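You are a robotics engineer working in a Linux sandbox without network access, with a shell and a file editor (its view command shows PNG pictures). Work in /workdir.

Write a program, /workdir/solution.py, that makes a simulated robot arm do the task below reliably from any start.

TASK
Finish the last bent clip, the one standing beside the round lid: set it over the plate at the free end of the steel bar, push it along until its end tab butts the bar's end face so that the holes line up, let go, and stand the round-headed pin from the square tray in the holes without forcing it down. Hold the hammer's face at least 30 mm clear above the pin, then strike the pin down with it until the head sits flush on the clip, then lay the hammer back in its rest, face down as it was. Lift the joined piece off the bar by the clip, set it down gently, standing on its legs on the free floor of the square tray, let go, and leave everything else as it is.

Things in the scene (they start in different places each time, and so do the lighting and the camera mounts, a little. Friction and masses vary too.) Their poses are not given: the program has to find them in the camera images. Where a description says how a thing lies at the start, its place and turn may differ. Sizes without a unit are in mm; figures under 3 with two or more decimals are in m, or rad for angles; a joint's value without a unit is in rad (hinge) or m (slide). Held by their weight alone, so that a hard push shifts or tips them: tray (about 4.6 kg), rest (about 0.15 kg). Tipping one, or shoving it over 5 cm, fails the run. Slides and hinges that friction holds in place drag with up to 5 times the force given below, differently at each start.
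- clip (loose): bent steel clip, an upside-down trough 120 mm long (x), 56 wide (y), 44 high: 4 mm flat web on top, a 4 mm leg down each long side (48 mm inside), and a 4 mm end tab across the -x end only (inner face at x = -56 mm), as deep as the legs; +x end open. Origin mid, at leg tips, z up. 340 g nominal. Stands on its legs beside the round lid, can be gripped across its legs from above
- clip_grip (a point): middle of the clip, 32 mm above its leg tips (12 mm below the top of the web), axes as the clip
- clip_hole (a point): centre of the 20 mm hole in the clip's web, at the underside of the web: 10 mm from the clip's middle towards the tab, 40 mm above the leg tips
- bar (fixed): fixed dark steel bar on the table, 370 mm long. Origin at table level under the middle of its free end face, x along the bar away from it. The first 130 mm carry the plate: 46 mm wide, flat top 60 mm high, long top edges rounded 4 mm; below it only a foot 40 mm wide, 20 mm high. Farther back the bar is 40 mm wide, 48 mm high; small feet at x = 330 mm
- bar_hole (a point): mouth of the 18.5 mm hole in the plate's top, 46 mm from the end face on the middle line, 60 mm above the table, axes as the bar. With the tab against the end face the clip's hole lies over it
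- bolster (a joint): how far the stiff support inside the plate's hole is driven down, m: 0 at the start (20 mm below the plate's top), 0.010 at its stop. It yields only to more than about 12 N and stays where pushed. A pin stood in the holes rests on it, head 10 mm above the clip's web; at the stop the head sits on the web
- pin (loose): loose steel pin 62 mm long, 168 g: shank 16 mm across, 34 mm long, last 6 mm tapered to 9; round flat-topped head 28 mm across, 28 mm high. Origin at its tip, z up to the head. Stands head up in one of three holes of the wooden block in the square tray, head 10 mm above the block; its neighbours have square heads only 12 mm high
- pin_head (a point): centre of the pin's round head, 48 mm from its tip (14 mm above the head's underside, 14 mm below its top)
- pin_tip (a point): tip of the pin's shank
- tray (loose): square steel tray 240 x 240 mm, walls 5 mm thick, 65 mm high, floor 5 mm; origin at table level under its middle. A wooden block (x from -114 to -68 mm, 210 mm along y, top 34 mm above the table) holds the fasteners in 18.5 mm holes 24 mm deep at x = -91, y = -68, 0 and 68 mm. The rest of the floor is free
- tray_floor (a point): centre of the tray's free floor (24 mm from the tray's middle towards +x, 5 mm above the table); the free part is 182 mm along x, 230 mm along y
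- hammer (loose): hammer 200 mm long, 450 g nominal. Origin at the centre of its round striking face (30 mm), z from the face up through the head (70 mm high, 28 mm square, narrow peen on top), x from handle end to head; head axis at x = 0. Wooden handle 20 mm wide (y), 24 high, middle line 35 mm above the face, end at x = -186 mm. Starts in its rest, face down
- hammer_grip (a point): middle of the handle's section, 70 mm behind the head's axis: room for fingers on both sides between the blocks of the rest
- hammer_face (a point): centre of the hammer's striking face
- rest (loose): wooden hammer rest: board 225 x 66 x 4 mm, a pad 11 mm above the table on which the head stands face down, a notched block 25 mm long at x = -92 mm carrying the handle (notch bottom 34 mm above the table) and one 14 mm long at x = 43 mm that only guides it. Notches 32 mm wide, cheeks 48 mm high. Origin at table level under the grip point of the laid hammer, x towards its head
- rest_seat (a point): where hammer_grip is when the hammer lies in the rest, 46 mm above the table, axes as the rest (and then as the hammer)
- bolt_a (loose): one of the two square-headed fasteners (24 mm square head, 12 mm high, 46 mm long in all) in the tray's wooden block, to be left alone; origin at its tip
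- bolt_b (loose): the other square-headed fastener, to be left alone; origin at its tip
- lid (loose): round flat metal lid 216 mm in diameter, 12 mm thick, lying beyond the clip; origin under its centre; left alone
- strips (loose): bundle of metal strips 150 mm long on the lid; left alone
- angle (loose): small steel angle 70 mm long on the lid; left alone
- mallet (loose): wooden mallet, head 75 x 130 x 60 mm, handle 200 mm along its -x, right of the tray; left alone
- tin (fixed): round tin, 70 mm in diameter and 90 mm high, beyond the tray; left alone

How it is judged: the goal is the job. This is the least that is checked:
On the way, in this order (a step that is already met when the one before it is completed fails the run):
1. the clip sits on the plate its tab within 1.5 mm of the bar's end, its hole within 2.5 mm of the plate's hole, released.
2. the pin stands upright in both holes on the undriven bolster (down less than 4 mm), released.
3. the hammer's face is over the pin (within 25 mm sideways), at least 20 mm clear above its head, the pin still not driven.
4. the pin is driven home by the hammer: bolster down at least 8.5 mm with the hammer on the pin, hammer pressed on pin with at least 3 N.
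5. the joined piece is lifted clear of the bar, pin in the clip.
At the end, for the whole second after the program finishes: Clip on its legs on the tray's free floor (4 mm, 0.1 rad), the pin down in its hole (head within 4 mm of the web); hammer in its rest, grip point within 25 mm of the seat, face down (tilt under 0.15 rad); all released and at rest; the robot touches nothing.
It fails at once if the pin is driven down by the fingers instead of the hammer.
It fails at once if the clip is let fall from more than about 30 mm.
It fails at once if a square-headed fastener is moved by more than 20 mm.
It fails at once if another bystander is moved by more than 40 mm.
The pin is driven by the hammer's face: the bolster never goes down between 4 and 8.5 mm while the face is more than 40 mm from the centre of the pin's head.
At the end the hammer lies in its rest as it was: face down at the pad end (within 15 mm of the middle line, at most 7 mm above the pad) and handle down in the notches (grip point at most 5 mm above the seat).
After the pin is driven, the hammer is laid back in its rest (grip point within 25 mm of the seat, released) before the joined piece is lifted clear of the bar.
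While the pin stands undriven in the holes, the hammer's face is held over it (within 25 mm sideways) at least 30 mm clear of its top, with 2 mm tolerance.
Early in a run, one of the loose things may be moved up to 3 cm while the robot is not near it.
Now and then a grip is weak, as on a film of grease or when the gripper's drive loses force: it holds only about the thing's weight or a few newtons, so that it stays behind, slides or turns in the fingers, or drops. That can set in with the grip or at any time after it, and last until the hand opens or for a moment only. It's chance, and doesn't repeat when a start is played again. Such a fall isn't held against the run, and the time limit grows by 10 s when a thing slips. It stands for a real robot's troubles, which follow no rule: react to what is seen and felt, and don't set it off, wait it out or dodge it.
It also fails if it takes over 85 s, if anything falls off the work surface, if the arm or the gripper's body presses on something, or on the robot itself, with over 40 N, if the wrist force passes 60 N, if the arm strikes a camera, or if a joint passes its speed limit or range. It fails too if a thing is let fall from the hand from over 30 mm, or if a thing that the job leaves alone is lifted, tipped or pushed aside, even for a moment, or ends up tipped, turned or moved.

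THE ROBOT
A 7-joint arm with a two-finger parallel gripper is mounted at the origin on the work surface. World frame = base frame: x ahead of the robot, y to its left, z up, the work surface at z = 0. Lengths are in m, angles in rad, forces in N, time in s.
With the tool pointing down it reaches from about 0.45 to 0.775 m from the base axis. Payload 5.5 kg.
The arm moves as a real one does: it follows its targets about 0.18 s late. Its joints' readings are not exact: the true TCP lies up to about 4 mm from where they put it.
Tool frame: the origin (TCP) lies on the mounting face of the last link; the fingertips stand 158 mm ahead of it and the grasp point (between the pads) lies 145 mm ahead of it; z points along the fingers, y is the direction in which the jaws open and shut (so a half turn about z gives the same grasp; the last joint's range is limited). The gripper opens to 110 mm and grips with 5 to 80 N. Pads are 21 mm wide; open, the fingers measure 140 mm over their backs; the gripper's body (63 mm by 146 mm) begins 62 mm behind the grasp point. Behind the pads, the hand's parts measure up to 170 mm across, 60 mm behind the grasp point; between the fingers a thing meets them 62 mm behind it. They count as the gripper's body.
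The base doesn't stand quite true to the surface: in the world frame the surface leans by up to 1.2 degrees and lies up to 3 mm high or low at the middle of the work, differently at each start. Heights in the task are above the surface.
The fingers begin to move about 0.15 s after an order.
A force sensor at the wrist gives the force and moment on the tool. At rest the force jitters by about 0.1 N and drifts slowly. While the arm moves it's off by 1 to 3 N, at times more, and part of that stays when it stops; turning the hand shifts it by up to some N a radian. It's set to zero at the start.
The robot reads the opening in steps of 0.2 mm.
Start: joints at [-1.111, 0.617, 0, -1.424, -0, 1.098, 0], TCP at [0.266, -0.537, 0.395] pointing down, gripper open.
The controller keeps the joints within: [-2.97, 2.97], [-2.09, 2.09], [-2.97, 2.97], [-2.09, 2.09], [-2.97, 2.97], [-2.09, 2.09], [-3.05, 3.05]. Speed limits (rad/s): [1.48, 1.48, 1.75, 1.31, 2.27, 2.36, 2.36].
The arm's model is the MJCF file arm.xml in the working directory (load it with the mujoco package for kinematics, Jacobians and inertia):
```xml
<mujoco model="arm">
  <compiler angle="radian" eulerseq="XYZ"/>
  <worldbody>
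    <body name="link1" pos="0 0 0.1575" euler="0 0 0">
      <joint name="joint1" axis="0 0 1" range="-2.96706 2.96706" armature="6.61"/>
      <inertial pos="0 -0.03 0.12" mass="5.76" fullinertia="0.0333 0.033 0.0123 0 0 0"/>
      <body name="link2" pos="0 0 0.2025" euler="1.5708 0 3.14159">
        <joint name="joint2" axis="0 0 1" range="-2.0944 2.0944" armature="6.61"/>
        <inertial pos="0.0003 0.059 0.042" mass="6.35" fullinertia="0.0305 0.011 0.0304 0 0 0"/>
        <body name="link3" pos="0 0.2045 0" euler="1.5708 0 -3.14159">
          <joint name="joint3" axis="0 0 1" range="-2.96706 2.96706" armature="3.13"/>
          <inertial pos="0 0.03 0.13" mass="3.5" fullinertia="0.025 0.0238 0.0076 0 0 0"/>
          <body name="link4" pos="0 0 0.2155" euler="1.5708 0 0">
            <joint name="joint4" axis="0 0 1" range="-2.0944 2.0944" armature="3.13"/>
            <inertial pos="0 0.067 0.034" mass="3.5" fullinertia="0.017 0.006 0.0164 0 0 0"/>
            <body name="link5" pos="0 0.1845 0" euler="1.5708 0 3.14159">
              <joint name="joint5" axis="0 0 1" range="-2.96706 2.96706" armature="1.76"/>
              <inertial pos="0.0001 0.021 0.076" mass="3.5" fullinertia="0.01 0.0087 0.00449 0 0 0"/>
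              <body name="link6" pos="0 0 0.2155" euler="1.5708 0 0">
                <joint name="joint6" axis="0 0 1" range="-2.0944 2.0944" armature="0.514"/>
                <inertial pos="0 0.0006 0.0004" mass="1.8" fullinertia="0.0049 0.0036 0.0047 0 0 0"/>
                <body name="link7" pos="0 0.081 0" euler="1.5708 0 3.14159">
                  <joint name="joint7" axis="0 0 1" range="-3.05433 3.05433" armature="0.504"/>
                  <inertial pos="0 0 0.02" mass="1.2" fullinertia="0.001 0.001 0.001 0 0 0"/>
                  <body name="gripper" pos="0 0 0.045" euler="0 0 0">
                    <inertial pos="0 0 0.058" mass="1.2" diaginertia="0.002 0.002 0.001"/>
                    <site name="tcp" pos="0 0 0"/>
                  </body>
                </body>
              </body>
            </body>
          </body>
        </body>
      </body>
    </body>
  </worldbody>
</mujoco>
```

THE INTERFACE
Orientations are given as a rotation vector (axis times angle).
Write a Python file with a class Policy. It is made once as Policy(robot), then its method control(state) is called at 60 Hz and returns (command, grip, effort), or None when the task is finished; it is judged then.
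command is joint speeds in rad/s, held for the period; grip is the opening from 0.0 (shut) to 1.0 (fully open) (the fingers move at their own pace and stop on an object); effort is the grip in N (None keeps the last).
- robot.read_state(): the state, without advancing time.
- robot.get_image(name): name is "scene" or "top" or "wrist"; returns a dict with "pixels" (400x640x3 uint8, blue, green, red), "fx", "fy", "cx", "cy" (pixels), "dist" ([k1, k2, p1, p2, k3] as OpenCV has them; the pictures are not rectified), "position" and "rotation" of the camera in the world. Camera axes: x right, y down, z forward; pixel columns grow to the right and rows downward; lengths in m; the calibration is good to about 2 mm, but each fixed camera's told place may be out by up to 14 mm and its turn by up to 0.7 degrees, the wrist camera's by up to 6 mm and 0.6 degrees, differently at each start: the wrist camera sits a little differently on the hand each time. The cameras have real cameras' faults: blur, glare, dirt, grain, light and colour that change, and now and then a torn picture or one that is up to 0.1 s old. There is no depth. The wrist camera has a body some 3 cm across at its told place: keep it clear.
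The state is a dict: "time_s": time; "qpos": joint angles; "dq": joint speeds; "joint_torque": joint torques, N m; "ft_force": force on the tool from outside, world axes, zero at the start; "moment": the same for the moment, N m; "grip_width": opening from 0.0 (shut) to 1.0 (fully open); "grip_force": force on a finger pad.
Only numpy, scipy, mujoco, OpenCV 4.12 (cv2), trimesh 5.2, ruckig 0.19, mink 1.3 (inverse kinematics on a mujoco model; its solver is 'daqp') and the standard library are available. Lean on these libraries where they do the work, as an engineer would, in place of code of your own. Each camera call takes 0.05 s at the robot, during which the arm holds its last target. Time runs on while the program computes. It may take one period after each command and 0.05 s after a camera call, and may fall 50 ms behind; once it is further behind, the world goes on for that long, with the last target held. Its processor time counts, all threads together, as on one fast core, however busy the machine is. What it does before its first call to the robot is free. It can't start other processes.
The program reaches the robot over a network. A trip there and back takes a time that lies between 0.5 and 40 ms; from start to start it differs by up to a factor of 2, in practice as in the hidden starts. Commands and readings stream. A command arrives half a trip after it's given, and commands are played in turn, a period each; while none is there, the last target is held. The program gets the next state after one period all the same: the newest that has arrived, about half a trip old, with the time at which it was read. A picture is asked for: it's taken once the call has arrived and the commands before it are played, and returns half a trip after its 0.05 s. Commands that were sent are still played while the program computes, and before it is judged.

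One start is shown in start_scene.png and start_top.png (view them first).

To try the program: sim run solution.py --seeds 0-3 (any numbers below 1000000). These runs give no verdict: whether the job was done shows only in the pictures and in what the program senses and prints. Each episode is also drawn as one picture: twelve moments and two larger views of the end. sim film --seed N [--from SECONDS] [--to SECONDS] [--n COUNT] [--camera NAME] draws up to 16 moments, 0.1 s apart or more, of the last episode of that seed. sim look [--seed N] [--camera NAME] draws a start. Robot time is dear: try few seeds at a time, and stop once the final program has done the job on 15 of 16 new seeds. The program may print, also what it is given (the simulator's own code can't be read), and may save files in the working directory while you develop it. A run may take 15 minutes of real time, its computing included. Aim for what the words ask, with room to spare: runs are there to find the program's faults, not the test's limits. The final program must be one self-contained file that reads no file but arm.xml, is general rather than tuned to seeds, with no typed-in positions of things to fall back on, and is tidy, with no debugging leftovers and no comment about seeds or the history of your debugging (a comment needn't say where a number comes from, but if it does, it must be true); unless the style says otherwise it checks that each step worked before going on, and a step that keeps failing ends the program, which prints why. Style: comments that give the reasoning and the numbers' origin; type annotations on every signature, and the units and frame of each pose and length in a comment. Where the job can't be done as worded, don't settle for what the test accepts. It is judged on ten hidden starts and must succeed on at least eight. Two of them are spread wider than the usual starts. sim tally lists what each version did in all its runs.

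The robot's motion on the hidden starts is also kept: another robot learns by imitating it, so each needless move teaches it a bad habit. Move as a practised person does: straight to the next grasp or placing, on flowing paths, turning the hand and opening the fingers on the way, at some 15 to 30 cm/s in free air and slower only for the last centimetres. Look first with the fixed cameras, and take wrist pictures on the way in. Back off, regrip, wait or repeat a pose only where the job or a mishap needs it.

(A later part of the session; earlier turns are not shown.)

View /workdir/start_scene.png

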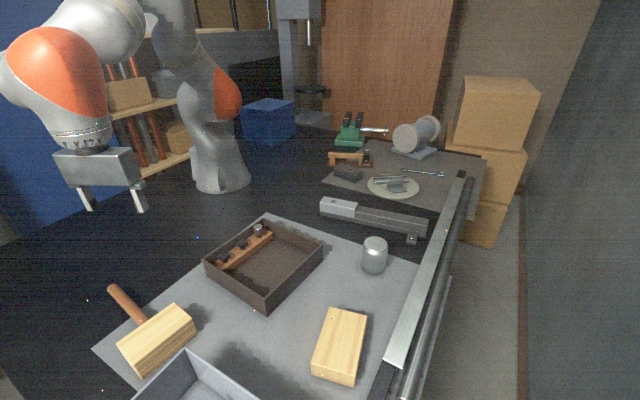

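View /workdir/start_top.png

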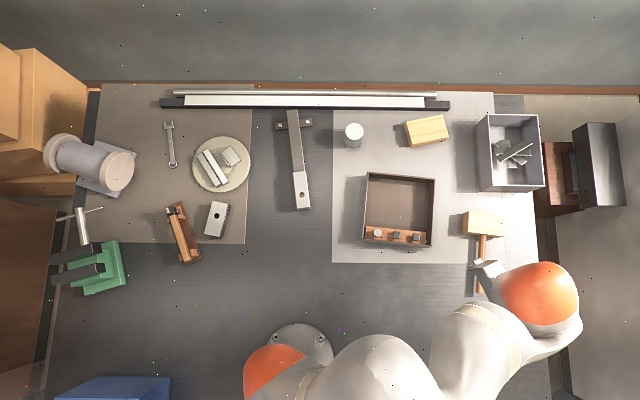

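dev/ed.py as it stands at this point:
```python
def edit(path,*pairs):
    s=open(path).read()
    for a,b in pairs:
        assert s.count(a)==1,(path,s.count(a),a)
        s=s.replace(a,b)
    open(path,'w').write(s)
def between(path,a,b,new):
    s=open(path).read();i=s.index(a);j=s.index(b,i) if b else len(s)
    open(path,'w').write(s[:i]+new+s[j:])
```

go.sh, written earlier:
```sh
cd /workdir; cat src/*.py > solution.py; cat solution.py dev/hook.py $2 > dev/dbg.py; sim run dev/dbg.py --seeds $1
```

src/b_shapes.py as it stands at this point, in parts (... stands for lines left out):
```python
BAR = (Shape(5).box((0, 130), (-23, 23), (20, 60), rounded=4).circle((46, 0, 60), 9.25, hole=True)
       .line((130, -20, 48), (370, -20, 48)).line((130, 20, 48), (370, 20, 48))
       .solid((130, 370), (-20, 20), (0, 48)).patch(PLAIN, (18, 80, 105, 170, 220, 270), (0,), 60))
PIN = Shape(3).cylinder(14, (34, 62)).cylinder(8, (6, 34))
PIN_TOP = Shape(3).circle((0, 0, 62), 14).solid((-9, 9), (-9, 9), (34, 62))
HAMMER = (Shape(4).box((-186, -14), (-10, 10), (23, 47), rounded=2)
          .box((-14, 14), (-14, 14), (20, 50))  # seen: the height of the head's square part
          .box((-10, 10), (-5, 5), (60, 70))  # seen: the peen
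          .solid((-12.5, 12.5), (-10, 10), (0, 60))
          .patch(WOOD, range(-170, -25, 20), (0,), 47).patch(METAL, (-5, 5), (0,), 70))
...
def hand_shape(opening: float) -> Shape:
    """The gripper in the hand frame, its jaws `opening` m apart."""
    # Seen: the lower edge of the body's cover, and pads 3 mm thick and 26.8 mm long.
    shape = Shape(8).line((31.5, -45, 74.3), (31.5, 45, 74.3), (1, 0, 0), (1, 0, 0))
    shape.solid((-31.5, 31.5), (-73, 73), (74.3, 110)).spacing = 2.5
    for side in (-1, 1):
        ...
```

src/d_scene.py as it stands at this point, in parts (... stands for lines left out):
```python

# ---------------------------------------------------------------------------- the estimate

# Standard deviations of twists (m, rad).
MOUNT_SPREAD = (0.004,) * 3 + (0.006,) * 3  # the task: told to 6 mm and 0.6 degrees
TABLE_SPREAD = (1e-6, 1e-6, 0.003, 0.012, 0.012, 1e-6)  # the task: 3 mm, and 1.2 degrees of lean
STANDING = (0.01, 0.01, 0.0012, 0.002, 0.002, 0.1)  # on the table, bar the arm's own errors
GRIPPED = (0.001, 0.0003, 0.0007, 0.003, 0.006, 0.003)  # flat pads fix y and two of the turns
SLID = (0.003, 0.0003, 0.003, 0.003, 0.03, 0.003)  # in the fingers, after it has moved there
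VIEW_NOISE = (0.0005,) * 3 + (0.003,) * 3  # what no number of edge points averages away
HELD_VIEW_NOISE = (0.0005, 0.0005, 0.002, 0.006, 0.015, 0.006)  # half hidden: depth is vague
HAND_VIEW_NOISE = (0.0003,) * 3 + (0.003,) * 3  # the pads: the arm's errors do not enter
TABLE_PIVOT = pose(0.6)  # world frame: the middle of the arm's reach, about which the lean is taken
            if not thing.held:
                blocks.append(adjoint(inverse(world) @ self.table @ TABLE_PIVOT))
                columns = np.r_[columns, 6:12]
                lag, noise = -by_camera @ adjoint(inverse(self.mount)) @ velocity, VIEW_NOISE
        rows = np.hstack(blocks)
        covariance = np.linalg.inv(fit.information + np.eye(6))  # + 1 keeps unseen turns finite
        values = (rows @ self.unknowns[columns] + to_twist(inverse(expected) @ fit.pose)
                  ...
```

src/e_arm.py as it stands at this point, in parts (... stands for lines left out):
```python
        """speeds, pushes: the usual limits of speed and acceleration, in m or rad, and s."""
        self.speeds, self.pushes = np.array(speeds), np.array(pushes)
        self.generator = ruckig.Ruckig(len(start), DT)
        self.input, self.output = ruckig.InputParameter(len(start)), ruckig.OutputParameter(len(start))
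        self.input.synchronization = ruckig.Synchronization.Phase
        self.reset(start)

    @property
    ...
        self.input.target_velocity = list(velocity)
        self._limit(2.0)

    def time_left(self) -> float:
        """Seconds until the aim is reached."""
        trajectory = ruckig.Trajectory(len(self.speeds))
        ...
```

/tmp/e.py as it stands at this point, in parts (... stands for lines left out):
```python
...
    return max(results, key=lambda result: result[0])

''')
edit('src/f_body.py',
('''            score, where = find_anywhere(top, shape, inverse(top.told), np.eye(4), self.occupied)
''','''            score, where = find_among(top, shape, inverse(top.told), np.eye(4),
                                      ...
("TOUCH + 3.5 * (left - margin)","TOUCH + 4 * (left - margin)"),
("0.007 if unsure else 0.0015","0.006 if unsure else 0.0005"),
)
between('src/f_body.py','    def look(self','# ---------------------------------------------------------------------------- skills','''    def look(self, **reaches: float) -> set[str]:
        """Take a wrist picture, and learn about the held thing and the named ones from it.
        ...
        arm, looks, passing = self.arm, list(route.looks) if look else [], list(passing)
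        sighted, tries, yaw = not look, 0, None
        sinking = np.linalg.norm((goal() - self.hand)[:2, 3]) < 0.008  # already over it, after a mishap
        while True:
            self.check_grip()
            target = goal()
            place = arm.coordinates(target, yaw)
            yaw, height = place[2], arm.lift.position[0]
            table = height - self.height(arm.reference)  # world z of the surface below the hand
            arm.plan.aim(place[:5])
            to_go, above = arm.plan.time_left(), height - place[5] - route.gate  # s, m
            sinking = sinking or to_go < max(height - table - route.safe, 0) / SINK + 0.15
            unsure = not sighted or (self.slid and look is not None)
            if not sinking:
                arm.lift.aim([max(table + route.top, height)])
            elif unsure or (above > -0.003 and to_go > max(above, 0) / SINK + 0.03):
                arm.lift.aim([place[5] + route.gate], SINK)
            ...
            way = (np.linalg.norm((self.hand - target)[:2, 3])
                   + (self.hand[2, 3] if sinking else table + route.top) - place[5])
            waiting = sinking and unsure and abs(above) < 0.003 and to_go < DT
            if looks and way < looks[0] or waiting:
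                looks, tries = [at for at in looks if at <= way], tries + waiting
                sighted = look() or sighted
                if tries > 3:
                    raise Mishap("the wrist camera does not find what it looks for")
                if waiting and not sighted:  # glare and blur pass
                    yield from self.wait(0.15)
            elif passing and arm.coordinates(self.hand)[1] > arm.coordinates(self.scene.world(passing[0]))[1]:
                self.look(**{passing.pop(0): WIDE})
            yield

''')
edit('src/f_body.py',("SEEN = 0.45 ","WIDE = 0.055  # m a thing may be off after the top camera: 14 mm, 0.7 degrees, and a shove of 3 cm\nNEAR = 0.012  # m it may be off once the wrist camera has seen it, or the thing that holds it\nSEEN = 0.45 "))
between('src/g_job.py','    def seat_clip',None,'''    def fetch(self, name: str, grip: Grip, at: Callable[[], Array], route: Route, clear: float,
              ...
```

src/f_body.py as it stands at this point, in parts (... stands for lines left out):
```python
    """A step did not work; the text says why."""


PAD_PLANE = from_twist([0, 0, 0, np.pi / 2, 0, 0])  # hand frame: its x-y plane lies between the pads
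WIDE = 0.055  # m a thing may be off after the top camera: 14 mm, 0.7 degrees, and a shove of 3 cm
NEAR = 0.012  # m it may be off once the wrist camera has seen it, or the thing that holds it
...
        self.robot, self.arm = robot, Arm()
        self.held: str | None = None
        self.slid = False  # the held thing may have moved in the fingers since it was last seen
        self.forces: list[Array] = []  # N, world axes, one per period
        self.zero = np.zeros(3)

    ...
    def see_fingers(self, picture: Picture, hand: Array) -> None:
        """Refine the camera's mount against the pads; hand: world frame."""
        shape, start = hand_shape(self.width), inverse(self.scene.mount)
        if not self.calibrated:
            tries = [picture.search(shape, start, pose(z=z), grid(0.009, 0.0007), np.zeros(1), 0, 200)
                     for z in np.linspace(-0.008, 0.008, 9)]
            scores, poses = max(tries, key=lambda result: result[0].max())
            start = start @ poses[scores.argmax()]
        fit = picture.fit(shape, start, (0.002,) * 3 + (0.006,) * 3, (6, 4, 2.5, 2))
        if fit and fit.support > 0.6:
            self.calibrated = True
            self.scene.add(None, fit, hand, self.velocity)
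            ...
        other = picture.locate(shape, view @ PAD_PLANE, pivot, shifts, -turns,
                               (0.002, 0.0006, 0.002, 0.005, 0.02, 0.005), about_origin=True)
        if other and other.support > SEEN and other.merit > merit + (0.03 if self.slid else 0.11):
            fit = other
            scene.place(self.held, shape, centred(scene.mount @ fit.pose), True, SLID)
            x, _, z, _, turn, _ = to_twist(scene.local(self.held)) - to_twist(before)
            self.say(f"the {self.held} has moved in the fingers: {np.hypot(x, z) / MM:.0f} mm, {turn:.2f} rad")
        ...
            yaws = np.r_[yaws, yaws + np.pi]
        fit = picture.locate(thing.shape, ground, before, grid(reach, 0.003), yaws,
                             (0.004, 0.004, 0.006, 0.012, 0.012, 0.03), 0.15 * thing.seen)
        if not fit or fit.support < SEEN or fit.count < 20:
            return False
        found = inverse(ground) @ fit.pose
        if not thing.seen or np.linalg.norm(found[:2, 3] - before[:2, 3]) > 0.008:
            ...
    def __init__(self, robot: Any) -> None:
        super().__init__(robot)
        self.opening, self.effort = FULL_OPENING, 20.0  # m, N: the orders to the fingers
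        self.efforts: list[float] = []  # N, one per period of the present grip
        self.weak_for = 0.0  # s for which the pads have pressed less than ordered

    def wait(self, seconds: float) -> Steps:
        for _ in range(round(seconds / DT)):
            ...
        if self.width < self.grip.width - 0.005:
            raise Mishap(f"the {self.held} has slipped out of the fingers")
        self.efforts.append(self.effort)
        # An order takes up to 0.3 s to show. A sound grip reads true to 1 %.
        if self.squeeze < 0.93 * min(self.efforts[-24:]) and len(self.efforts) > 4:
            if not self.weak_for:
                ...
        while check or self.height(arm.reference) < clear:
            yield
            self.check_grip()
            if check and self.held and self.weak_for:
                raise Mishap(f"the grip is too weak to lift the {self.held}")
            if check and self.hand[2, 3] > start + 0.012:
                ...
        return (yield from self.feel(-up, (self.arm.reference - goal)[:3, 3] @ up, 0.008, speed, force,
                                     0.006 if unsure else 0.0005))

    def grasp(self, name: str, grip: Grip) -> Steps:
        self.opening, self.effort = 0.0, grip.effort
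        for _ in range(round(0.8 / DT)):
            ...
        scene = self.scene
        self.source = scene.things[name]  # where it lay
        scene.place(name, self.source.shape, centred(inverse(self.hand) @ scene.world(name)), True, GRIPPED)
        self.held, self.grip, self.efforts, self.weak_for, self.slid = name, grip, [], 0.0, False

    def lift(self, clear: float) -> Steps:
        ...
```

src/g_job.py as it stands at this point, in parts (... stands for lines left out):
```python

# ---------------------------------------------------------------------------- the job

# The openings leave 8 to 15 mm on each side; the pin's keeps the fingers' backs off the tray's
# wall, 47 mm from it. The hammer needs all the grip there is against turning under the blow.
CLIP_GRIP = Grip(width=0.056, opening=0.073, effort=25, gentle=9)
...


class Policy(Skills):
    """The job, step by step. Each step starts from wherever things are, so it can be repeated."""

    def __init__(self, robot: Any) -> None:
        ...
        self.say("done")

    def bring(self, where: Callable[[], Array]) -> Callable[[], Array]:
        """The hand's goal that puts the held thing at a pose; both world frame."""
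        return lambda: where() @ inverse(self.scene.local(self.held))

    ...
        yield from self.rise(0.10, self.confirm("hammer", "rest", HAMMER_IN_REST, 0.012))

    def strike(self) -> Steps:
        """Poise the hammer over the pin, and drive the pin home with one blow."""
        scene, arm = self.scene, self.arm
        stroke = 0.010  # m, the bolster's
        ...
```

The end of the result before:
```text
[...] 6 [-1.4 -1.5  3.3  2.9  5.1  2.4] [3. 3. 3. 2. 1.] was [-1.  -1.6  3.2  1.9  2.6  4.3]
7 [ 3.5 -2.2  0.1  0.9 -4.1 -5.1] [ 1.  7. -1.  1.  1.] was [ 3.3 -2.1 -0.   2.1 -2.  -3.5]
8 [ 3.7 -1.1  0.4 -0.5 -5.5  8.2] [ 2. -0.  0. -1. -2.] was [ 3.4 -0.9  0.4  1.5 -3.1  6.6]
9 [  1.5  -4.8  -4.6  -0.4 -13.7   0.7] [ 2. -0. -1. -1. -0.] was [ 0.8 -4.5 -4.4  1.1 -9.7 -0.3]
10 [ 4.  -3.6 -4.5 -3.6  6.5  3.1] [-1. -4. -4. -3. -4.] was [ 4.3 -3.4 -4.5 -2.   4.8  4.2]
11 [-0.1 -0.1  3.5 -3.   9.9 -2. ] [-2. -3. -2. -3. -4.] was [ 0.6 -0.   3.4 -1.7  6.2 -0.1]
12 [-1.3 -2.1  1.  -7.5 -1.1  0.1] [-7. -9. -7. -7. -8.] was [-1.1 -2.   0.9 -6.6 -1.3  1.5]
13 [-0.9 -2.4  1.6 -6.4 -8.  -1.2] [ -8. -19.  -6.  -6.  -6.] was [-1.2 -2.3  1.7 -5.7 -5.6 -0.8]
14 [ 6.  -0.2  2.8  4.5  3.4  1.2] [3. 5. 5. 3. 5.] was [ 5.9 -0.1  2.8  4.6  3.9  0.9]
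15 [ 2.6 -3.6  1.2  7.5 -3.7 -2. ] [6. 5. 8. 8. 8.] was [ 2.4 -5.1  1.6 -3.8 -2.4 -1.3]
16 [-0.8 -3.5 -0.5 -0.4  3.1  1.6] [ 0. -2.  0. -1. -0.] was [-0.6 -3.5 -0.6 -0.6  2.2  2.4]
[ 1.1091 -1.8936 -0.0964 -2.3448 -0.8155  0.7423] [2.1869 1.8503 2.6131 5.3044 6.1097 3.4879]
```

```bash
cd /workdir; cat > /tmp/e.py <<'E'
import sys;sys.path.insert(0,'dev')
from ed import *
s=open('src/b_shapes.py').read().replace("74.3","74.5").replace("Shape(8).line((31.5","Shape(4).line((31.5");open('src/b_shapes.py','w').write(s)
edit('src/b_shapes.py',
("PIN = Shape(3).cylinder(14, (34, 62))","PIN = Shape(3).cylinder(13.7, (34, 62))"),
(".cylinder(8, (6, 34))",".cylinder(8, (6, 34))  # seen: the head's faceted outline"),
("(0, 0, 62), 14)","(0, 0, 62), 13.7)"),
("(-10, 10), (-5, 5), (60, 70))","(-9.8, 9.8), (-4.8, 4.8), (60, 70))"))
edit('src/d_scene.py',
("VIEW_NOISE = (0.0005,) * 3 + (0.003,) * 3  # what no number of edge points averages away\n",""),
("# Standard deviations of twists (m, rad).\n","# Standard deviations of twists (m, rad). The view noises are what no number of edge points\n# averages away.\n"),
("                lag, noise = -by_camera @ adjoint(inverse(self.mount)) @ velocity, VIEW_NOISE\n",
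"""                lag = -by_camera @ adjoint(inverse(self.mount)) @ velocity
                # The joints' errors cancel the better, the nearer the hand is to the thing.
                away = np.linalg.norm((world - hand)[:3, 3])
                noise = (0.0002 + 0.003 * away + 0.002 * np.linalg.norm(lag[:3]),) * 3 + (0.003,) * 3
"""))
between('src/e_arm.py','    def time_left','class Arm','''    def _trajectory(self) -> ruckig.Trajectory | None:
        trajectory = ruckig.Trajectory(len(self.speeds))
        # Rounding can defeat the synchronisation of a motion that is all but over.
        for self.input.synchronization in (ruckig.Synchronization.Phase, ruckig.Synchronization.No):
            try:
                self.generator.calculate(self.input, trajectory)
                return trajectory
            except ruckig.RuckigError:
                continue
        return None

    def time_left(self) -> float:
        """Seconds until the aim is reached."""
        trajectory = self._trajectory()
        return trajectory.duration if trajectory else 0.0

    def step(self) -> None:
        """Advance one period."""
        state, trajectory = self.input, self._trajectory()
        if trajectory:
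            state.current_position, state.current_velocity, state.current_acceleration = trajectory.at_time(DT)
        else:
            self.reset(self.position)


''')
edit('src/e_arm.py',('''        self.input, self.output = ruckig.InputParameter(len(start)), ruckig.OutputParameter(len(start))
        self.input.synchronization = ruckig.Synchronization.Phase
''','''        self.input = ruckig.InputParameter(len(start))
'''))
edit('src/f_body.py',
('''        if not self.calibrated:
            tries''','''        pitches = np.zeros(1)
        if not self.calibrated:
            pitches = np.linspace(-0.018, 0.018, 5)  # the pads hardly tell it, the body's edge does
            tries'''),
('''        fit = picture.fit(shape, start, (0.002,) * 3 + (0.006,) * 3, (6, 4, 2.5, 2))
''','''        fits = [picture.fit(shape, start @ from_twist([0, 0, 0, 0, pitch, 0]), (0.002,) * 3 + (0.008,) * 3,
                            (4, 2.5, 2)) for pitch in pitches]
        fit = max(filter(None, fits), key=lambda each: each.merit, default=None)
'''),
("        if not fit or fit.support < SEEN or fit.count < 20:\n","        # Wood grain and brush marks could stand in for a small thing's edges, but only faintly.\n        if not fit or fit.support < SEEN or fit.count < 20 or fit.merit < (0.3 if name in CARRIED else 0.2):\n"),
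("PAD_PLANE = ",'CARRIED = ("clip", "pin", "hammer")\nPAD_PLANE = '),
("        self.efforts: list[float] = []  # N, one per period of the present grip\n","        self.efforts: list[float] = []  # N, one per period of the present grip\n        self.firm_at = 0.0  # s, when a squeeze against a weak grip may end\n"),
)
between('src/f_body.py','        # An order takes up to 0.3','    def rise(','''        # An order shows within 0.1 s, and a sound grip reads true to 1 %.
        if self.squeeze < 0.93 * min(self.efforts[-8:]) and len(self.efforts) > 4:
            if not self.weak:
                self.say(f"the grip on the {self.held} is weak ({self.squeeze:.0f} N): squeezing harder")
            self.weak, self.slid, self.effort, self.firm_at = True, True, 80.0, self.time + 0.3
        elif self.weak and self.time > self.firm_at:
            self.weak, self.slid, self.effort = False, True, self.grip.effort

''')
edit('src/f_body.py',
("        self.weak_for = 0.0  # s for which the pads have pressed less than ordered\n","        self.weak = False  # the pads press less than ordered\n        self.shaken = False  # the held thing has moved in the fingers since it was gripped\n"),
("self.held and self.weak_for:","self.held and self.weak:"),
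("self.held, self.grip, self.efforts, self.weak_for, self.slid = name, grip, [], 0.0, False","self.held, self.grip, self.efforts = name, grip, []\n        self.weak = self.slid = self.shaken = False"),
("            fit = other\n","            fit, self.shaken = other, True\n"),
("        self.shaken = False  # the held thing has moved in the fingers since it was gripped\n",""),
("        self.forces: list","        self.shaken = False  # it has been seen to have moved there\n        self.forces: list"),
('''        while True:
            self.check_grip()
            target = goal()
''','''        for _ in range(round(10 / DT)):
            was_weak = self.weak
            self.check_grip()
            if was_weak and not self.weak and look:
                sighted = look() or sighted
            target = goal()
'''),
("unsure = not sighted or (self.slid and look is not None)","unsure = not sighted or bool(looks) or (self.slid and not self.weak)"),
("arm.lift.aim([max(table + route.top, height)])","arm.lift.aim([max(table + route.top, place[5] + route.gate, height)])"),
("            if looks and way < looks[0] or waiting:\n                looks, tries = [at for at in looks if at <= way], tries + waiting\n",
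"            if looks and (way < looks[0] or sinking and above < 0.02 and to_go < 0.1) or waiting:\n                looks, tries = looks[1:], tries + waiting\n"),
('''                self.look(**{passing.pop(0): WIDE})
            yield
''','''                self.look(**{passing.pop(0): WIDE})
            yield
        raise Mishap("the hand does not get to its goal")
'''))
between('src/f_body.py','    def feel(','    def grasp(','''    def feel(self, direction: Array, expected: float, speed: float, force: float, margin: float,
             back: float = 0.0, relax: bool = False) -> Steps:
        """Move along a direction (world frame), giving way sideways, until something pushes back.

        expected: m from the reference to where contact should come; it goes 8 mm past that.
        speed: m/s at most, down to TOUCH from `margin` m before. force: N that count as contact.
        back: m to draw back on contact, which takes the load off at once.
        relax: loosen the grip just before contact; any earlier, a greasy thing would fall far.
        Returns by how many m the hand stopped short of the expected place.
        """
        start = self.arm.reference[:3, 3]
        while True:
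            self.check_grip()
            load = self.load()
            against = -load @ direction
            left = expected - (self.arm.reference[:3, 3] - start) @ direction
            near = left < margin + 0.003
            if relax and near and not self.weak:
                self.effort = self.grip.gentle
            # Farther out, a chamfer may rub; only a real stop ends the move there.
            if against > (force if near else max(force, 10.0)) or left < -0.008:
                stop, lag = self.arm.reference, (self.arm.reference - self.hand)[:3, 3] @ direction
                stop[:3, 3] -= direction * (lag + back)
                self.arm.halt(stop)
                return left + lag
            # 2 N of the side force may be the sensor's; 0.2 mm/s per N is stable on steel.
            side = load + against * direction
            excess = max(np.linalg.norm(side) - 2.0, 0)
            pace = np.clip(TOUCH + 4 * (left - margin), TOUCH, max(speed / (1 + (excess / 3) ** 2), TOUCH))
            self.arm.glide(direction * pace + 0.0002 * excess * unit(side))
            yield

    def lower(self, goal: Callable[[], Array], force: float, speed: float = 0.05) -> Steps:
        """Lower the held thing to a hand pose (world frame) until it is borne; raises if it jams.

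        Speed in m/s and force in N, as for feel.
        """
        self.tare()
        up = self.scene.table[:3, 2]
        margin = 0.005 if self.shaken or self.slid else 0.0005
        short = yield from self.feel(-up, (self.arm.reference - goal())[:3, 3] @ up, speed, force, margin,
                                     back=0.0003, relax=True)
        self.say(f"DBG {self.held} short {short / MM:.1f}")
        if short > 0.007:  # a jam, unless the thing has slid down in the fingers
            self.slid = True
            self.look()
            short = (self.hand - goal())[:3, 3] @ up
        if short > 0.010:
            raise Jam(f"the {self.held} stops {short / MM:.0f} mm above its seat")

''')
edit('src/f_body.py',('''

CARRIED''','''

class Jam(Mishap):
    """A held thing does not go into its seat."""


CARRIED'''))
E
python /tmp/e.py
cat > src/g_job.py <<'E'

# ---------------------------------------------------------------------------- the job

@dataclass(frozen=True)
class Errand:
    """One thing to be carried to a seat."""
    name: str
    grip: Grip
    holder: str
    seat: Array  # the thing's pose in the holder's frame
    slack: float  # m sideways by which it may be seen off the seat
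    lyings: tuple[Array, ...]  # how it can be gripped again after a fall; as for search_below


# The openings leave 8 to 15 mm on each side; the pin's keeps the fingers' backs off the tray's
# wall, 47 mm from it. The pads' friction was measured at about 1.2, so these efforts hold eight
# times the weight, yet let the thing slide before a jam can bring 60 N to the wrist. Only the
# hammer gets all there is, against turning under the blow.
SEAT_CLIP = Errand("clip", Grip(width=0.056, opening=0.073, effort=14, gentle=9),
                   "bar", CLIP_ON_BAR, 0.0025, (np.eye(4),))
STAND_PIN = Errand("pin", Grip(width=0.028, opening=0.045, effort=10, gentle=5),
                   "bar", PIN_ON_BOLSTER, 0.005, (from_twist([-0.048, 0, 0.014, 0, np.pi / 2, 0]),))
# On the table the hammer stands on its face's rim and its handle's end, 0.13 rad head up.
LAY_HAMMER = Errand("hammer", Grip(width=0.020, opening=0.050, effort=80, gentle=20),
                    "rest", HAMMER_IN_REST, 0.012, (from_twist([0.07, 0, 0.002, 0, -0.13, 0]),
                    from_twist([0.07, 0.035, 0.014, np.pi / 2, 0, 0]), from_twist([0.07, -0.035, 0.014, -np.pi / 2, 0, 0])))
DELIVER = Errand("clip", Grip(width=0.056, opening=0.073, effort=17, gentle=10),
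                 "tray", CLIP_IN_TRAY, 0.025, (np.eye(4),))
HAND_ON_CLIP = pose(z=0.029)  # clip frame: about level with its centre of mass
HAND_ON_PIN = pose(z=0.046)  # pin frame: the pads cover the head, the tips 9 mm above the block
HAND_ON_HAMMER = pose(-0.056, 0, 0.035)  # hammer frame: near the head, 11 mm from the guide block
POISE = 0.045  # m from the hammer's face to the pin before the blow; the task asks for 30 mm
SWUNG = 0.2  # rad that the hammer may turn in the fingers before it has to be gripped anew


class Lost(Exception):
    """The job cannot go on; the text says why."""


class Policy(Skills):
    """The job, step by step. Each step starts from wherever things are, so it can be repeated."""

    def __init__(self, robot: Any) -> None:
        super().__init__(robot)
        self.steps: Steps | None = None
        self.driven = False  # the pin is home
        self.just_seen = False  # the thing to fetch was seen from where the hand now stands

    def control(self, state: dict[str, Any]) -> tuple[Array, float, float] | None:
        self.sense(state)
        if self.steps is None:
            self.arm.start(state["qpos"])
            self.steps = self.job()
        try:
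            next(self.steps)
        except StopIteration:
            return None
        return self.arm.step(), self.opening / FULL_OPENING, self.effort

    def job(self) -> Steps:
        try:
            self.survey()
            for self.errand, step in ((SEAT_CLIP, self.seat_clip), (STAND_PIN, self.stand_pin),
                                      (LAY_HAMMER, self.drive_pin), (DELIVER, self.deliver)):
                yield from self.persist(step)
            self.say("done")
        except (Lost, Mishap) as why:
            self.say(f"giving up: {why}")
            self.arm.glide(np.zeros(3))
        yield from self.wait(0.4)

    def persist(self, step: Callable[[], Steps]) -> Steps:
        """Do a step, recovering from up to four mishaps."""
        for attempt in range(5):
            try:
                if attempt:
                    yield from self.recover()
                return (yield from step())
            except Mishap as why:
                self.say(str(why))
        raise Lost(f"the step with the {self.errand.name} keeps failing")

    # ---- parts that the steps share

    def seat(self) -> Array:
        """The present errand's seat, world frame."""
        return self.scene.world(self.errand.holder) @ self.errand.seat

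    def bring(self, where: Callable[[], Array]) -> Callable[[], Array]:
        """The hand's goal that puts the held thing at a pose; both world frame."""
        return lambda: where() @ inverse(self.scene.local(self.held))

    def off_seat(self) -> float:
        """How far the present errand's thing lies from its seat, sideways, m."""
        return float(np.linalg.norm((inverse(self.seat()) @ self.scene.world(self.errand.name))[:2, 3]))

    def seated(self) -> bool:
        """Whether the thing lies in its seat; it may have slipped into it by itself."""
        return not self.held and self.off_seat() < self.errand.slack

    def fetch(self, at: Callable[[], Array], route: Route, clear: float, passing: Sequence[str] = (),
              **reaches: float) -> Steps:
        """Grip the errand's thing with the hand at a pose (world frame), and lift it to `clear` m.

        reaches: what to look for on the way in, as for look.
        """
        name, grip = self.errand.name, self.errand.grip
        if self.held:
            return
        self.opening = grip.opening
        known = self.just_seen and np.linalg.norm((at() - self.hand)[:2, 3]) < 0.008
        self.just_seen = False
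        yield from self.travel(at, route, None if known else lambda: name in self.look(**reaches), passing=passing)
        yield from self.grasp(name, grip)
        yield from self.lift(clear)

    def leave(self, clear: float) -> Steps:
        """Let go, and on the way up to `clear` m see that the thing lies in its seat."""
        errand = self.errand

        def check() -> None:
            if not any(self.look(**{errand.name: NEAR}) for _ in range(3)):
                raise Mishap(f"the {errand.name} does not show where it was put")
            if not self.seated():
                raise Mishap(f"the {errand.name} lies {self.off_seat() / MM:.1f} mm off its seat")
            self.say(f"the {errand.name} is in its seat on the {errand.holder}, {self.off_seat() / MM:.1f} mm off")

        yield from self.release(errand.seat[2, 3])
        yield from self.rise(clear, check)

    # ---- the steps. Their heights come from what has to be cleared, plus some 10 mm:
    # the plate is 60 mm high, the tray 65, the hammer 81, the standing pin 102, and the
    # fingertips reach 13 mm below the grasp point.

    def seat_clip(self) -> Steps:
        scene = self.scene
        # Pictures of the tray and the bar on the way to the clip also tell the table's lean.
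        yield from self.fetch(lambda: scene.world("clip") @ HAND_ON_CLIP,
                              Route(top=0.16, safe=0.11, gate=0.038, looks=(0.15, 0.095)), clear=0.085,
                              passing=[name for name in ("tray", "bar") if not scene.things[name].seen],
                              clip=WIDE)
        if not scene.things["bar"].seen:  # from right above, the clip would hide the plate
            yield from self.travel(self.bring(lambda: scene.world("bar") @ pose(0.05, -0.075, 0.11)),
                                   Route(top=0.14, safe=0.135, gate=0.0, looks=(0.01,)),
                                   lambda: "bar" in self.look(bar=0.035))
        # It comes down with its tab 10 mm short of the bar's end, and is then pushed home.
        gap = 0.010
        goal = self.bring(lambda: self.seat() @ pose(-gap))
        yield from self.travel(goal, Route(top=0.13, safe=0.118, gate=0.047, looks=(0.13, 0.0)),
                               lambda: bool(self.look(bar=0.006)), handover=0.035)
        try:
            yield from self.lower(goal, force=6)
        except Jam:
            scene.things["bar"].seen = False
            raise
        short = yield from self.feel(self.seat()[:3, 0], gap, speed=0.03, force=7, margin=0.0)
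        self.say(f"DBG push {short / MM:.1f}")
        yield from self.leave(clear=0.085)

    def stand_pin(self) -> Steps:
        scene = self.scene
        if self.seated():
            return (yield from self.rise(0.122))

        def at_pin() -> Array:  # world frame; the jaws open along the block, where there is room
            return scene.table @ pose(*scene.local("pin")[:3, 3], yaw_of(scene.local("tray"))) @ HAND_ON_PIN

        yield from self.fetch(at_pin, Route(top=0.15, safe=0.105, gate=0.036, looks=(0.13, 0.075)), clear=0.10,
                              tray=WIDE, pin=0.02)
        goal = self.bring(self.seat)
        yield from self.travel(goal, Route(top=0.14, safe=0.128, gate=0.030, looks=(0.11, 0.0)),
                               lambda: bool(self.look(clip=NEAR)), handover=0.035)
        yield from self.lower(goal, force=2.5, speed=0.04)  # the bolster would yield at 12 N
        yield from self.leave(clear=0.122)

    def drive_pin(self) -> Steps:
        if self.driven and self.seated():
            return (yield from self.rise(0.10))
        if self.held and not self.driven and (self.weak or self.swung()):
            yield from self.lay_hammer()  # it cannot strike like that, so it is gripped anew
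        yield from self.fetch(lambda: self.scene.world("hammer") @ HAND_ON_HAMMER,
                              Route(top=0.17, safe=0.115, gate=0.04, looks=(0.14, 0.09)), clear=0.07,
                              rest=WIDE, hammer=0.02)
        if not self.driven:
            yield from self.strike()
        yield from self.lay_hammer()

    def swung(self) -> bool:
        """Whether the hammer has turned far in the fingers."""
        return abs(to_twist(self.scene.local("hammer"))[4]) > SWUNG

    def watch_hammer(self, **reaches: float) -> bool:
        """As look, while the hammer is carried level; raises once it is not."""
        seen = self.look(**reaches)
        if self.swung():
            raise Mishap("the hammer has swung in the fingers")
        return bool(seen)

    def strike(self) -> Steps:
        """Poise the hammer over the pin, and drive the pin home with one blow."""
        scene, arm = self.scene, self.arm
        stroke = 0.010  # m, the bolster's
        on_pin = self.bring(lambda: scene.world("bar") @ PIN_ON_BOLSTER @ pose(z=0.062))
        yield from self.travel(lambda: pose(z=POISE) @ on_pin(),
                               Route(top=0.182, safe=0.175, gate=0.0, looks=(0.0,)), self.watch_hammer)
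        for _ in range(round(0.25 / DT)):
            yield
            self.check_grip()
        if self.weak or self.slid:
            raise Mishap("the hammer is not held firmly enough to strike")
        self.tare()
        # The blow ends 1 mm past the stop, which the hammer's give in the fingers takes up.
        # Sent 0.07 s ahead, the lagging arm still has speed when the face meets the pin.
        up = scene.table[:3, 2]
        end = arm.coordinates(pose(*-(stroke + 0.001) * up) @ on_pin(), arm.plan.position[2])
        arm.plan.aim(end[:5])
        arm.lift.aim(end[5:], 0.30, vigour=3.0)
        arm.lead = 0.07
        for _ in range(round(1.0 / DT)):
            yield
            self.check_grip()
            if arm.lift.time_left() < DT and (self.hand[2, 3] < end[5] + 0.002 or self.load() @ up > 22):
                break
        arm.lead = 0.0
        # The bolster gives at 12 N, so nearly twice that shows that the head is down on the web.
        yield from self.feel(-up, 0.0, TOUCH, force=22, margin=0.0)
        force = self.load() @ up
        self.slid = force < 22
        self.look()
        proud = (inverse(on_pin()) @ self.hand)[2, 3] + stroke
        if force < 22 or proud > 0.004:
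            raise Mishap(f"the pin is not home: {proud / MM:.1f} mm to go at {force:.0f} N")
        self.say(f"the pin is home: it takes {force:.0f} N, {proud / MM:.1f} mm from where flush was expected")
        self.driven = True
        yield from self.rise(0.14)

    def lay_hammer(self) -> Steps:
        if self.swung():
            yield from self.level_hammer()
        else:
            goal = self.bring(self.seat)
            yield from self.travel(goal, Route(top=0.155, safe=0.10, gate=0.022, looks=(0.15, 0.07)),
                                   lambda: self.watch_hammer(rest=NEAR), handover=0.04)
            yield from self.lower(goal, force=4)
        yield from self.leave(clear=0.10 if self.driven else 0.06)

    def level_hammer(self) -> Steps:
        """Lay down a hammer that hangs head down. The arm cannot tip the hand that far, so the
        face's rim is stood on the pad, and the loosely held handle is swung down about it."""
        scene = self.scene
        rim = pose(0.015)  # hammer frame

        def hand_at(pitch: float) -> Array:  # world frame, upright, with the hammer at a pitch (rad)
            hammer = self.seat() @ rim @ from_twist([-0.004, 0, 0, 0, pitch, 0]) @ inverse(rim)
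            return hammer @ pose(*inverse(scene.local("hammer"))[:3, 3]) @ from_twist([0, 0, 0, 0, -pitch, 0])

        def hanging() -> Array:
            return hand_at(to_twist(scene.local("hammer"))[4])

        yield from self.travel(hanging, Route(top=0.19, safe=0.16, gate=0.045, looks=(0.0,)),
                               lambda: bool(self.look(rest=NEAR)), handover=0.04)
        self.tare()
        yield from self.feel(-scene.table[:3, 2], (self.arm.reference - hanging())[2, 3], 0.04, force=4, margin=0.004)
        self.effort = 6.0
        for pitch in np.linspace(to_twist(scene.local("hammer"))[4], 0.05, round(1.2 / DT)):
            self.arm.aim(hand_at(pitch))
            yield
        yield from self.wait(0.3)
        scene.place("hammer", HAMMER, inverse(self.hand) @ self.seat(), True, SLID)

    def deliver(self) -> Steps:
        scene = self.scene
        scene.things["clip"].shape = JOINED
        if self.seated():
            return (yield from self.rise(0.075))
        yield from self.fetch(lambda: scene.world("clip") @ HAND_ON_CLIP,
                              Route(top=0.15, safe=0.125, gate=0.062, looks=(0.13, 0.0)), clear=0.10, clip=NEAR)
        # The floor has 30 mm to spare all round, and the tray was seen when the pin was fetched.
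        goal = self.bring(self.seat)
        yield from self.travel(goal, Route(top=0.125, safe=0.11, gate=0.018, looks=(0.08,)),
                               lambda: bool(self.look()), handover=0.04)
        yield from self.lower(goal, force=5)
        yield from self.leave(clear=0.075)

    def recover(self) -> Steps:
        """After a mishap: keep a thing that hangs in the fingers; else let go and find it again."""
        scene, arm, errand = self.scene, self.arm, self.errand
        name = errand.name
        arm.lead = 0.0
        arm.glide(np.zeros(3))
        guesses = [scene.things[name]]
        if self.held:
            moved = inverse(scene.table) @ scene.world(name, self.hand) - self.source.nominal @ self.source.lying
            if np.linalg.norm(moved[:3, 3]) < 0.025:  # barely lifted: it drops back where it was
                arm.halt(self.hand)
            elif self.width > self.grip.width - 0.005:
                self.effort = self.effort if self.weak else self.grip.effort
                return (yield from self.rise(self.height(self.hand) + 0.01))
            self.held, self.slid, self.weak = None, False, False
            scene.place(name, self.source.shape, upright(inverse(scene.table) @ self.seat(), errand.seat[2, 3]))
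            guesses = [self.source, scene.things[name]]
        self.opening = errand.grip.opening
        yield from self.wait(0.35)
        for scene.things[name] in guesses:
            if np.linalg.norm((self.hand - scene.world(name))[:2, 3]) < 0.08:
                self.just_seen = any(self.look(**{name: 0.02}) for _ in range(2))
                if self.just_seen:
                    return
        yield from self.rise(0.17)
        self.opening = FULL_OPENING
        yield from self.wait(0.7)
        self.robot.get_image("top")
        found = self.search_below(name, errand.lyings)
        self.say(f"DBG search: {found} {to_twist(scene.local(name)) / MM}")
        if not found or scene.local(name)[2, 2] < 0.9:
            raise Lost(f"the {name} has fallen, and does not stand anywhere below the hand")
E
bash dev/go.sh 17-24 | grep -v drawn | tr '\n' '|' | sed 's/|seed/\nseed/g; s/  */ /g; s/is in its seat on the//g; s/peaks (forces smoothed over 0.04 s; joint_speed as a share of its limit)//g'
```

```text
seed 17: ran (42.06 s, 0.79 s of it while the program computed)| : {'wrist_N': 25.17, 'joint_speed': 0.64}| printed:| 11.0 s DBG clip short -0.3| 12.1 s DBG push -0.6| 12.7 s the clip  bar, 0.5 mm off| 21.8 s DBG pin short -7.2| 22.3 s the pin  bar, 0.4 mm off| 28.9 s the pin is home: it takes 22 N, -0.3 mm from where flush was expected| 32.3 s DBG hammer short 0.2| 32.9 s the hammer  rest, 0.4 mm off| 39.7 s DBG clip short 1.4| 40.3 s the clip  tray, 0.4 mm off| 40.3 s done| mount [ 2.2 1.2 4. -4.2 -2.4 -5.2] table [ 1.6 16.6 0.4]| LOG 19
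seed 18: ran (42.34 s, 0.71 s of it while the program computed)| : {'wrist_N': 31.33, 'joint_speed': 0.85}| printed:| 9.8 s DBG clip short 1.9| 10.8 s DBG push 0.2| 11.4 s the clip  bar, 0.7 mm off| 19.9 s DBG pin short -7.1| 20.4 s the pin  bar, 0.4 mm off| 27.9 s the pin is home: it takes 32 N, 1.1 mm from where flush was expected| 32.2 s DBG hammer short -1.9| 32.8 s the hammer  rest, 0.4 mm off| 40.0 s DBG clip short 1.0| 40.6 s the clip  tray, 0.4 mm off| 40.6 s done| mount [ 0.1 -4.4 1.8 4.8 -0.7 -3.3] table [ 2.3 5.9 -17. ]| LOG 20
seed 19: ran (37.88 s, 0.6 s of it while the program computed)| : {'wrist_N': 30.1, 'joint_speed': 0.42}| printed:| 9.3 s DBG clip short 0.7| 10.3 s DBG push 0.1| 10.9 s the clip  bar, 0.7 mm off| 16.9 s DBG pin short -0.2| 17.5 s the pin  bar, 1.0 mm off| 24.3 s the pin is home: it takes 25 N, 0.6 mm from where flush was expected| 28.3 s DBG hammer short -2.5| 28.9 s the hammer  rest, 0.5 mm off| 35.5 s DBG clip short 1.9| 36.1 s the clip  tray, 0.4 mm off| 36.1 s done| mount [ 3.7 -3. -1.2 -6.1 1.3 -5.5] table [ 0.7 14.2 -10.8]| LOG 17
seed 20: ran (39.69 s, 0.61 s of it while the program computed)| : {'wrist_N': 30.03, 'joint_speed': 0.68}| printed:| 10.2 s DBG clip short 0.7| 11.1 s DBG push 0.1| 11.7 s the clip  bar, 0.2 mm off| 18.2 s DBG pin short -1.0| 18.8 s the pin  bar, 0.5 mm off| 26.1 s the pin is home: it takes 28 N, 0.6 mm from where flush was expected| 30.0 s DBG hammer short 0.4| 30.6 s the hammer  rest, 0.5 mm off| 37.2 s DBG clip short 0.9| 37.8 s the clip  tray, 0.5 mm off| 37.8 s done| mount [ 0.4 -0.5 1.4 3.6 3.8 3.3] table [ -0.3 -9.8 -11.5]| LOG 18
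seed 21: ran (41.27 s, 0.86 s of it while the program computed)| : {'wrist_N': 30.51, 'joint_speed': 0.67}| printed:| 10.4 s DBG clip short 1.3| 11.6 s DBG push -0.9| 12.2 s the clip  bar, 0.3 mm off| 20.6 s DBG pin short -1.0| 21.2 s the pin  bar, 0.7 mm off| 27.6 s the pin is home: it takes 24 N, 0.3 mm from where flush was expected| 31.1 s DBG hammer short -0.3| 31.7 s the hammer  rest, 0.6 mm off| 38.9 s DBG clip short 0.9| 39.5 s the clip  tray, 0.4 mm off| 39.5 s done| mount [ 1.6 0.2 1.4 -4.2 -4.5 1.6] table [-1.3 -6.8 20.7]| LOG 21
seed 22: ran (39.61 s, 0.63 s of it while the program computed)| : {'wrist_N': 26.19, 'joint_speed': 0.85}| printed:| 10.8 s DBG clip short 0.8| 12.0 s DBG push -1.3| 12.6 s the clip  bar, 0.3 mm off| 18.3 s DBG pin short -0.4| 18.9 s the pin  bar, 1.0 mm off| 26.4 s the pin is home: it takes 22 N, -0.4 mm from where flush was expected| 30.1 s DBG hammer short 2.3| 30.7 s the hammer  rest, 1.0 mm off| 37.2 s DBG clip short 1.1| 37.8 s the clip  tray, 0.2 mm off| 37.8 s done| mount [ 0.5 -3. -3.1 -6.2 -0.2 4.5] table [-3.8 -5.3 13.3]| LOG 22
seed 23: ran (41.41 s, 0.83 s of it while the program computed)| : {'wrist_N': 25.99, 'joint_speed': 0.62}| printed:| 10.5 s DBG clip short 0.2| 11.6 s DBG push -0.6| 12.2 s the clip  bar, 0.4 mm off| 19.7 s DBG pin short -0.9| 20.3 s the pin  bar, 0.2 mm off| 27.5 s the pin is home: it takes 23 N, -0.6 mm from where flush was expected| 31.4 s DBG hammer short -1.0| 32.0 s the hammer  rest, 0.3 mm off| 39.0 s DBG clip short 0.9| 39.6 s the clip  tray, 0.2 mm off| 39.6 s done| mount [ 0.8 -2.2 3.2 7.2 -3.3 -2.7] table [ 1.7 -9.2 -3.6]| LOG 23
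seed 24: ran (41.31 s, 0.6 s of it while the program computed)| : {'wrist_N': 28.32, 'joint_speed': 0.56}| printed:| 10.9 s DBG clip short -0.2| 12.2 s DBG push -1.7| 12.8 s the clip  bar, 1.6 mm off| 19.9 s DBG pin short -2.2| 20.5 s the pin  bar, 1.0 mm off| 28.2 s the pin is home: it takes 24 N, -2.0 mm from where flush was expected| 31.9 s DBG hammer short -0.4| 32.5 s the hammer  rest, 0.5 mm off| 38.9 s DBG clip short 3.1| 39.5 s the clip  tray, 0.5 mm off| 39.5 s done| mount [ 5.3 2.4 -1.1 -13.7 3.1 4.9] table [ 2. 15.5 0.9]| LOG 24|8 run|
```

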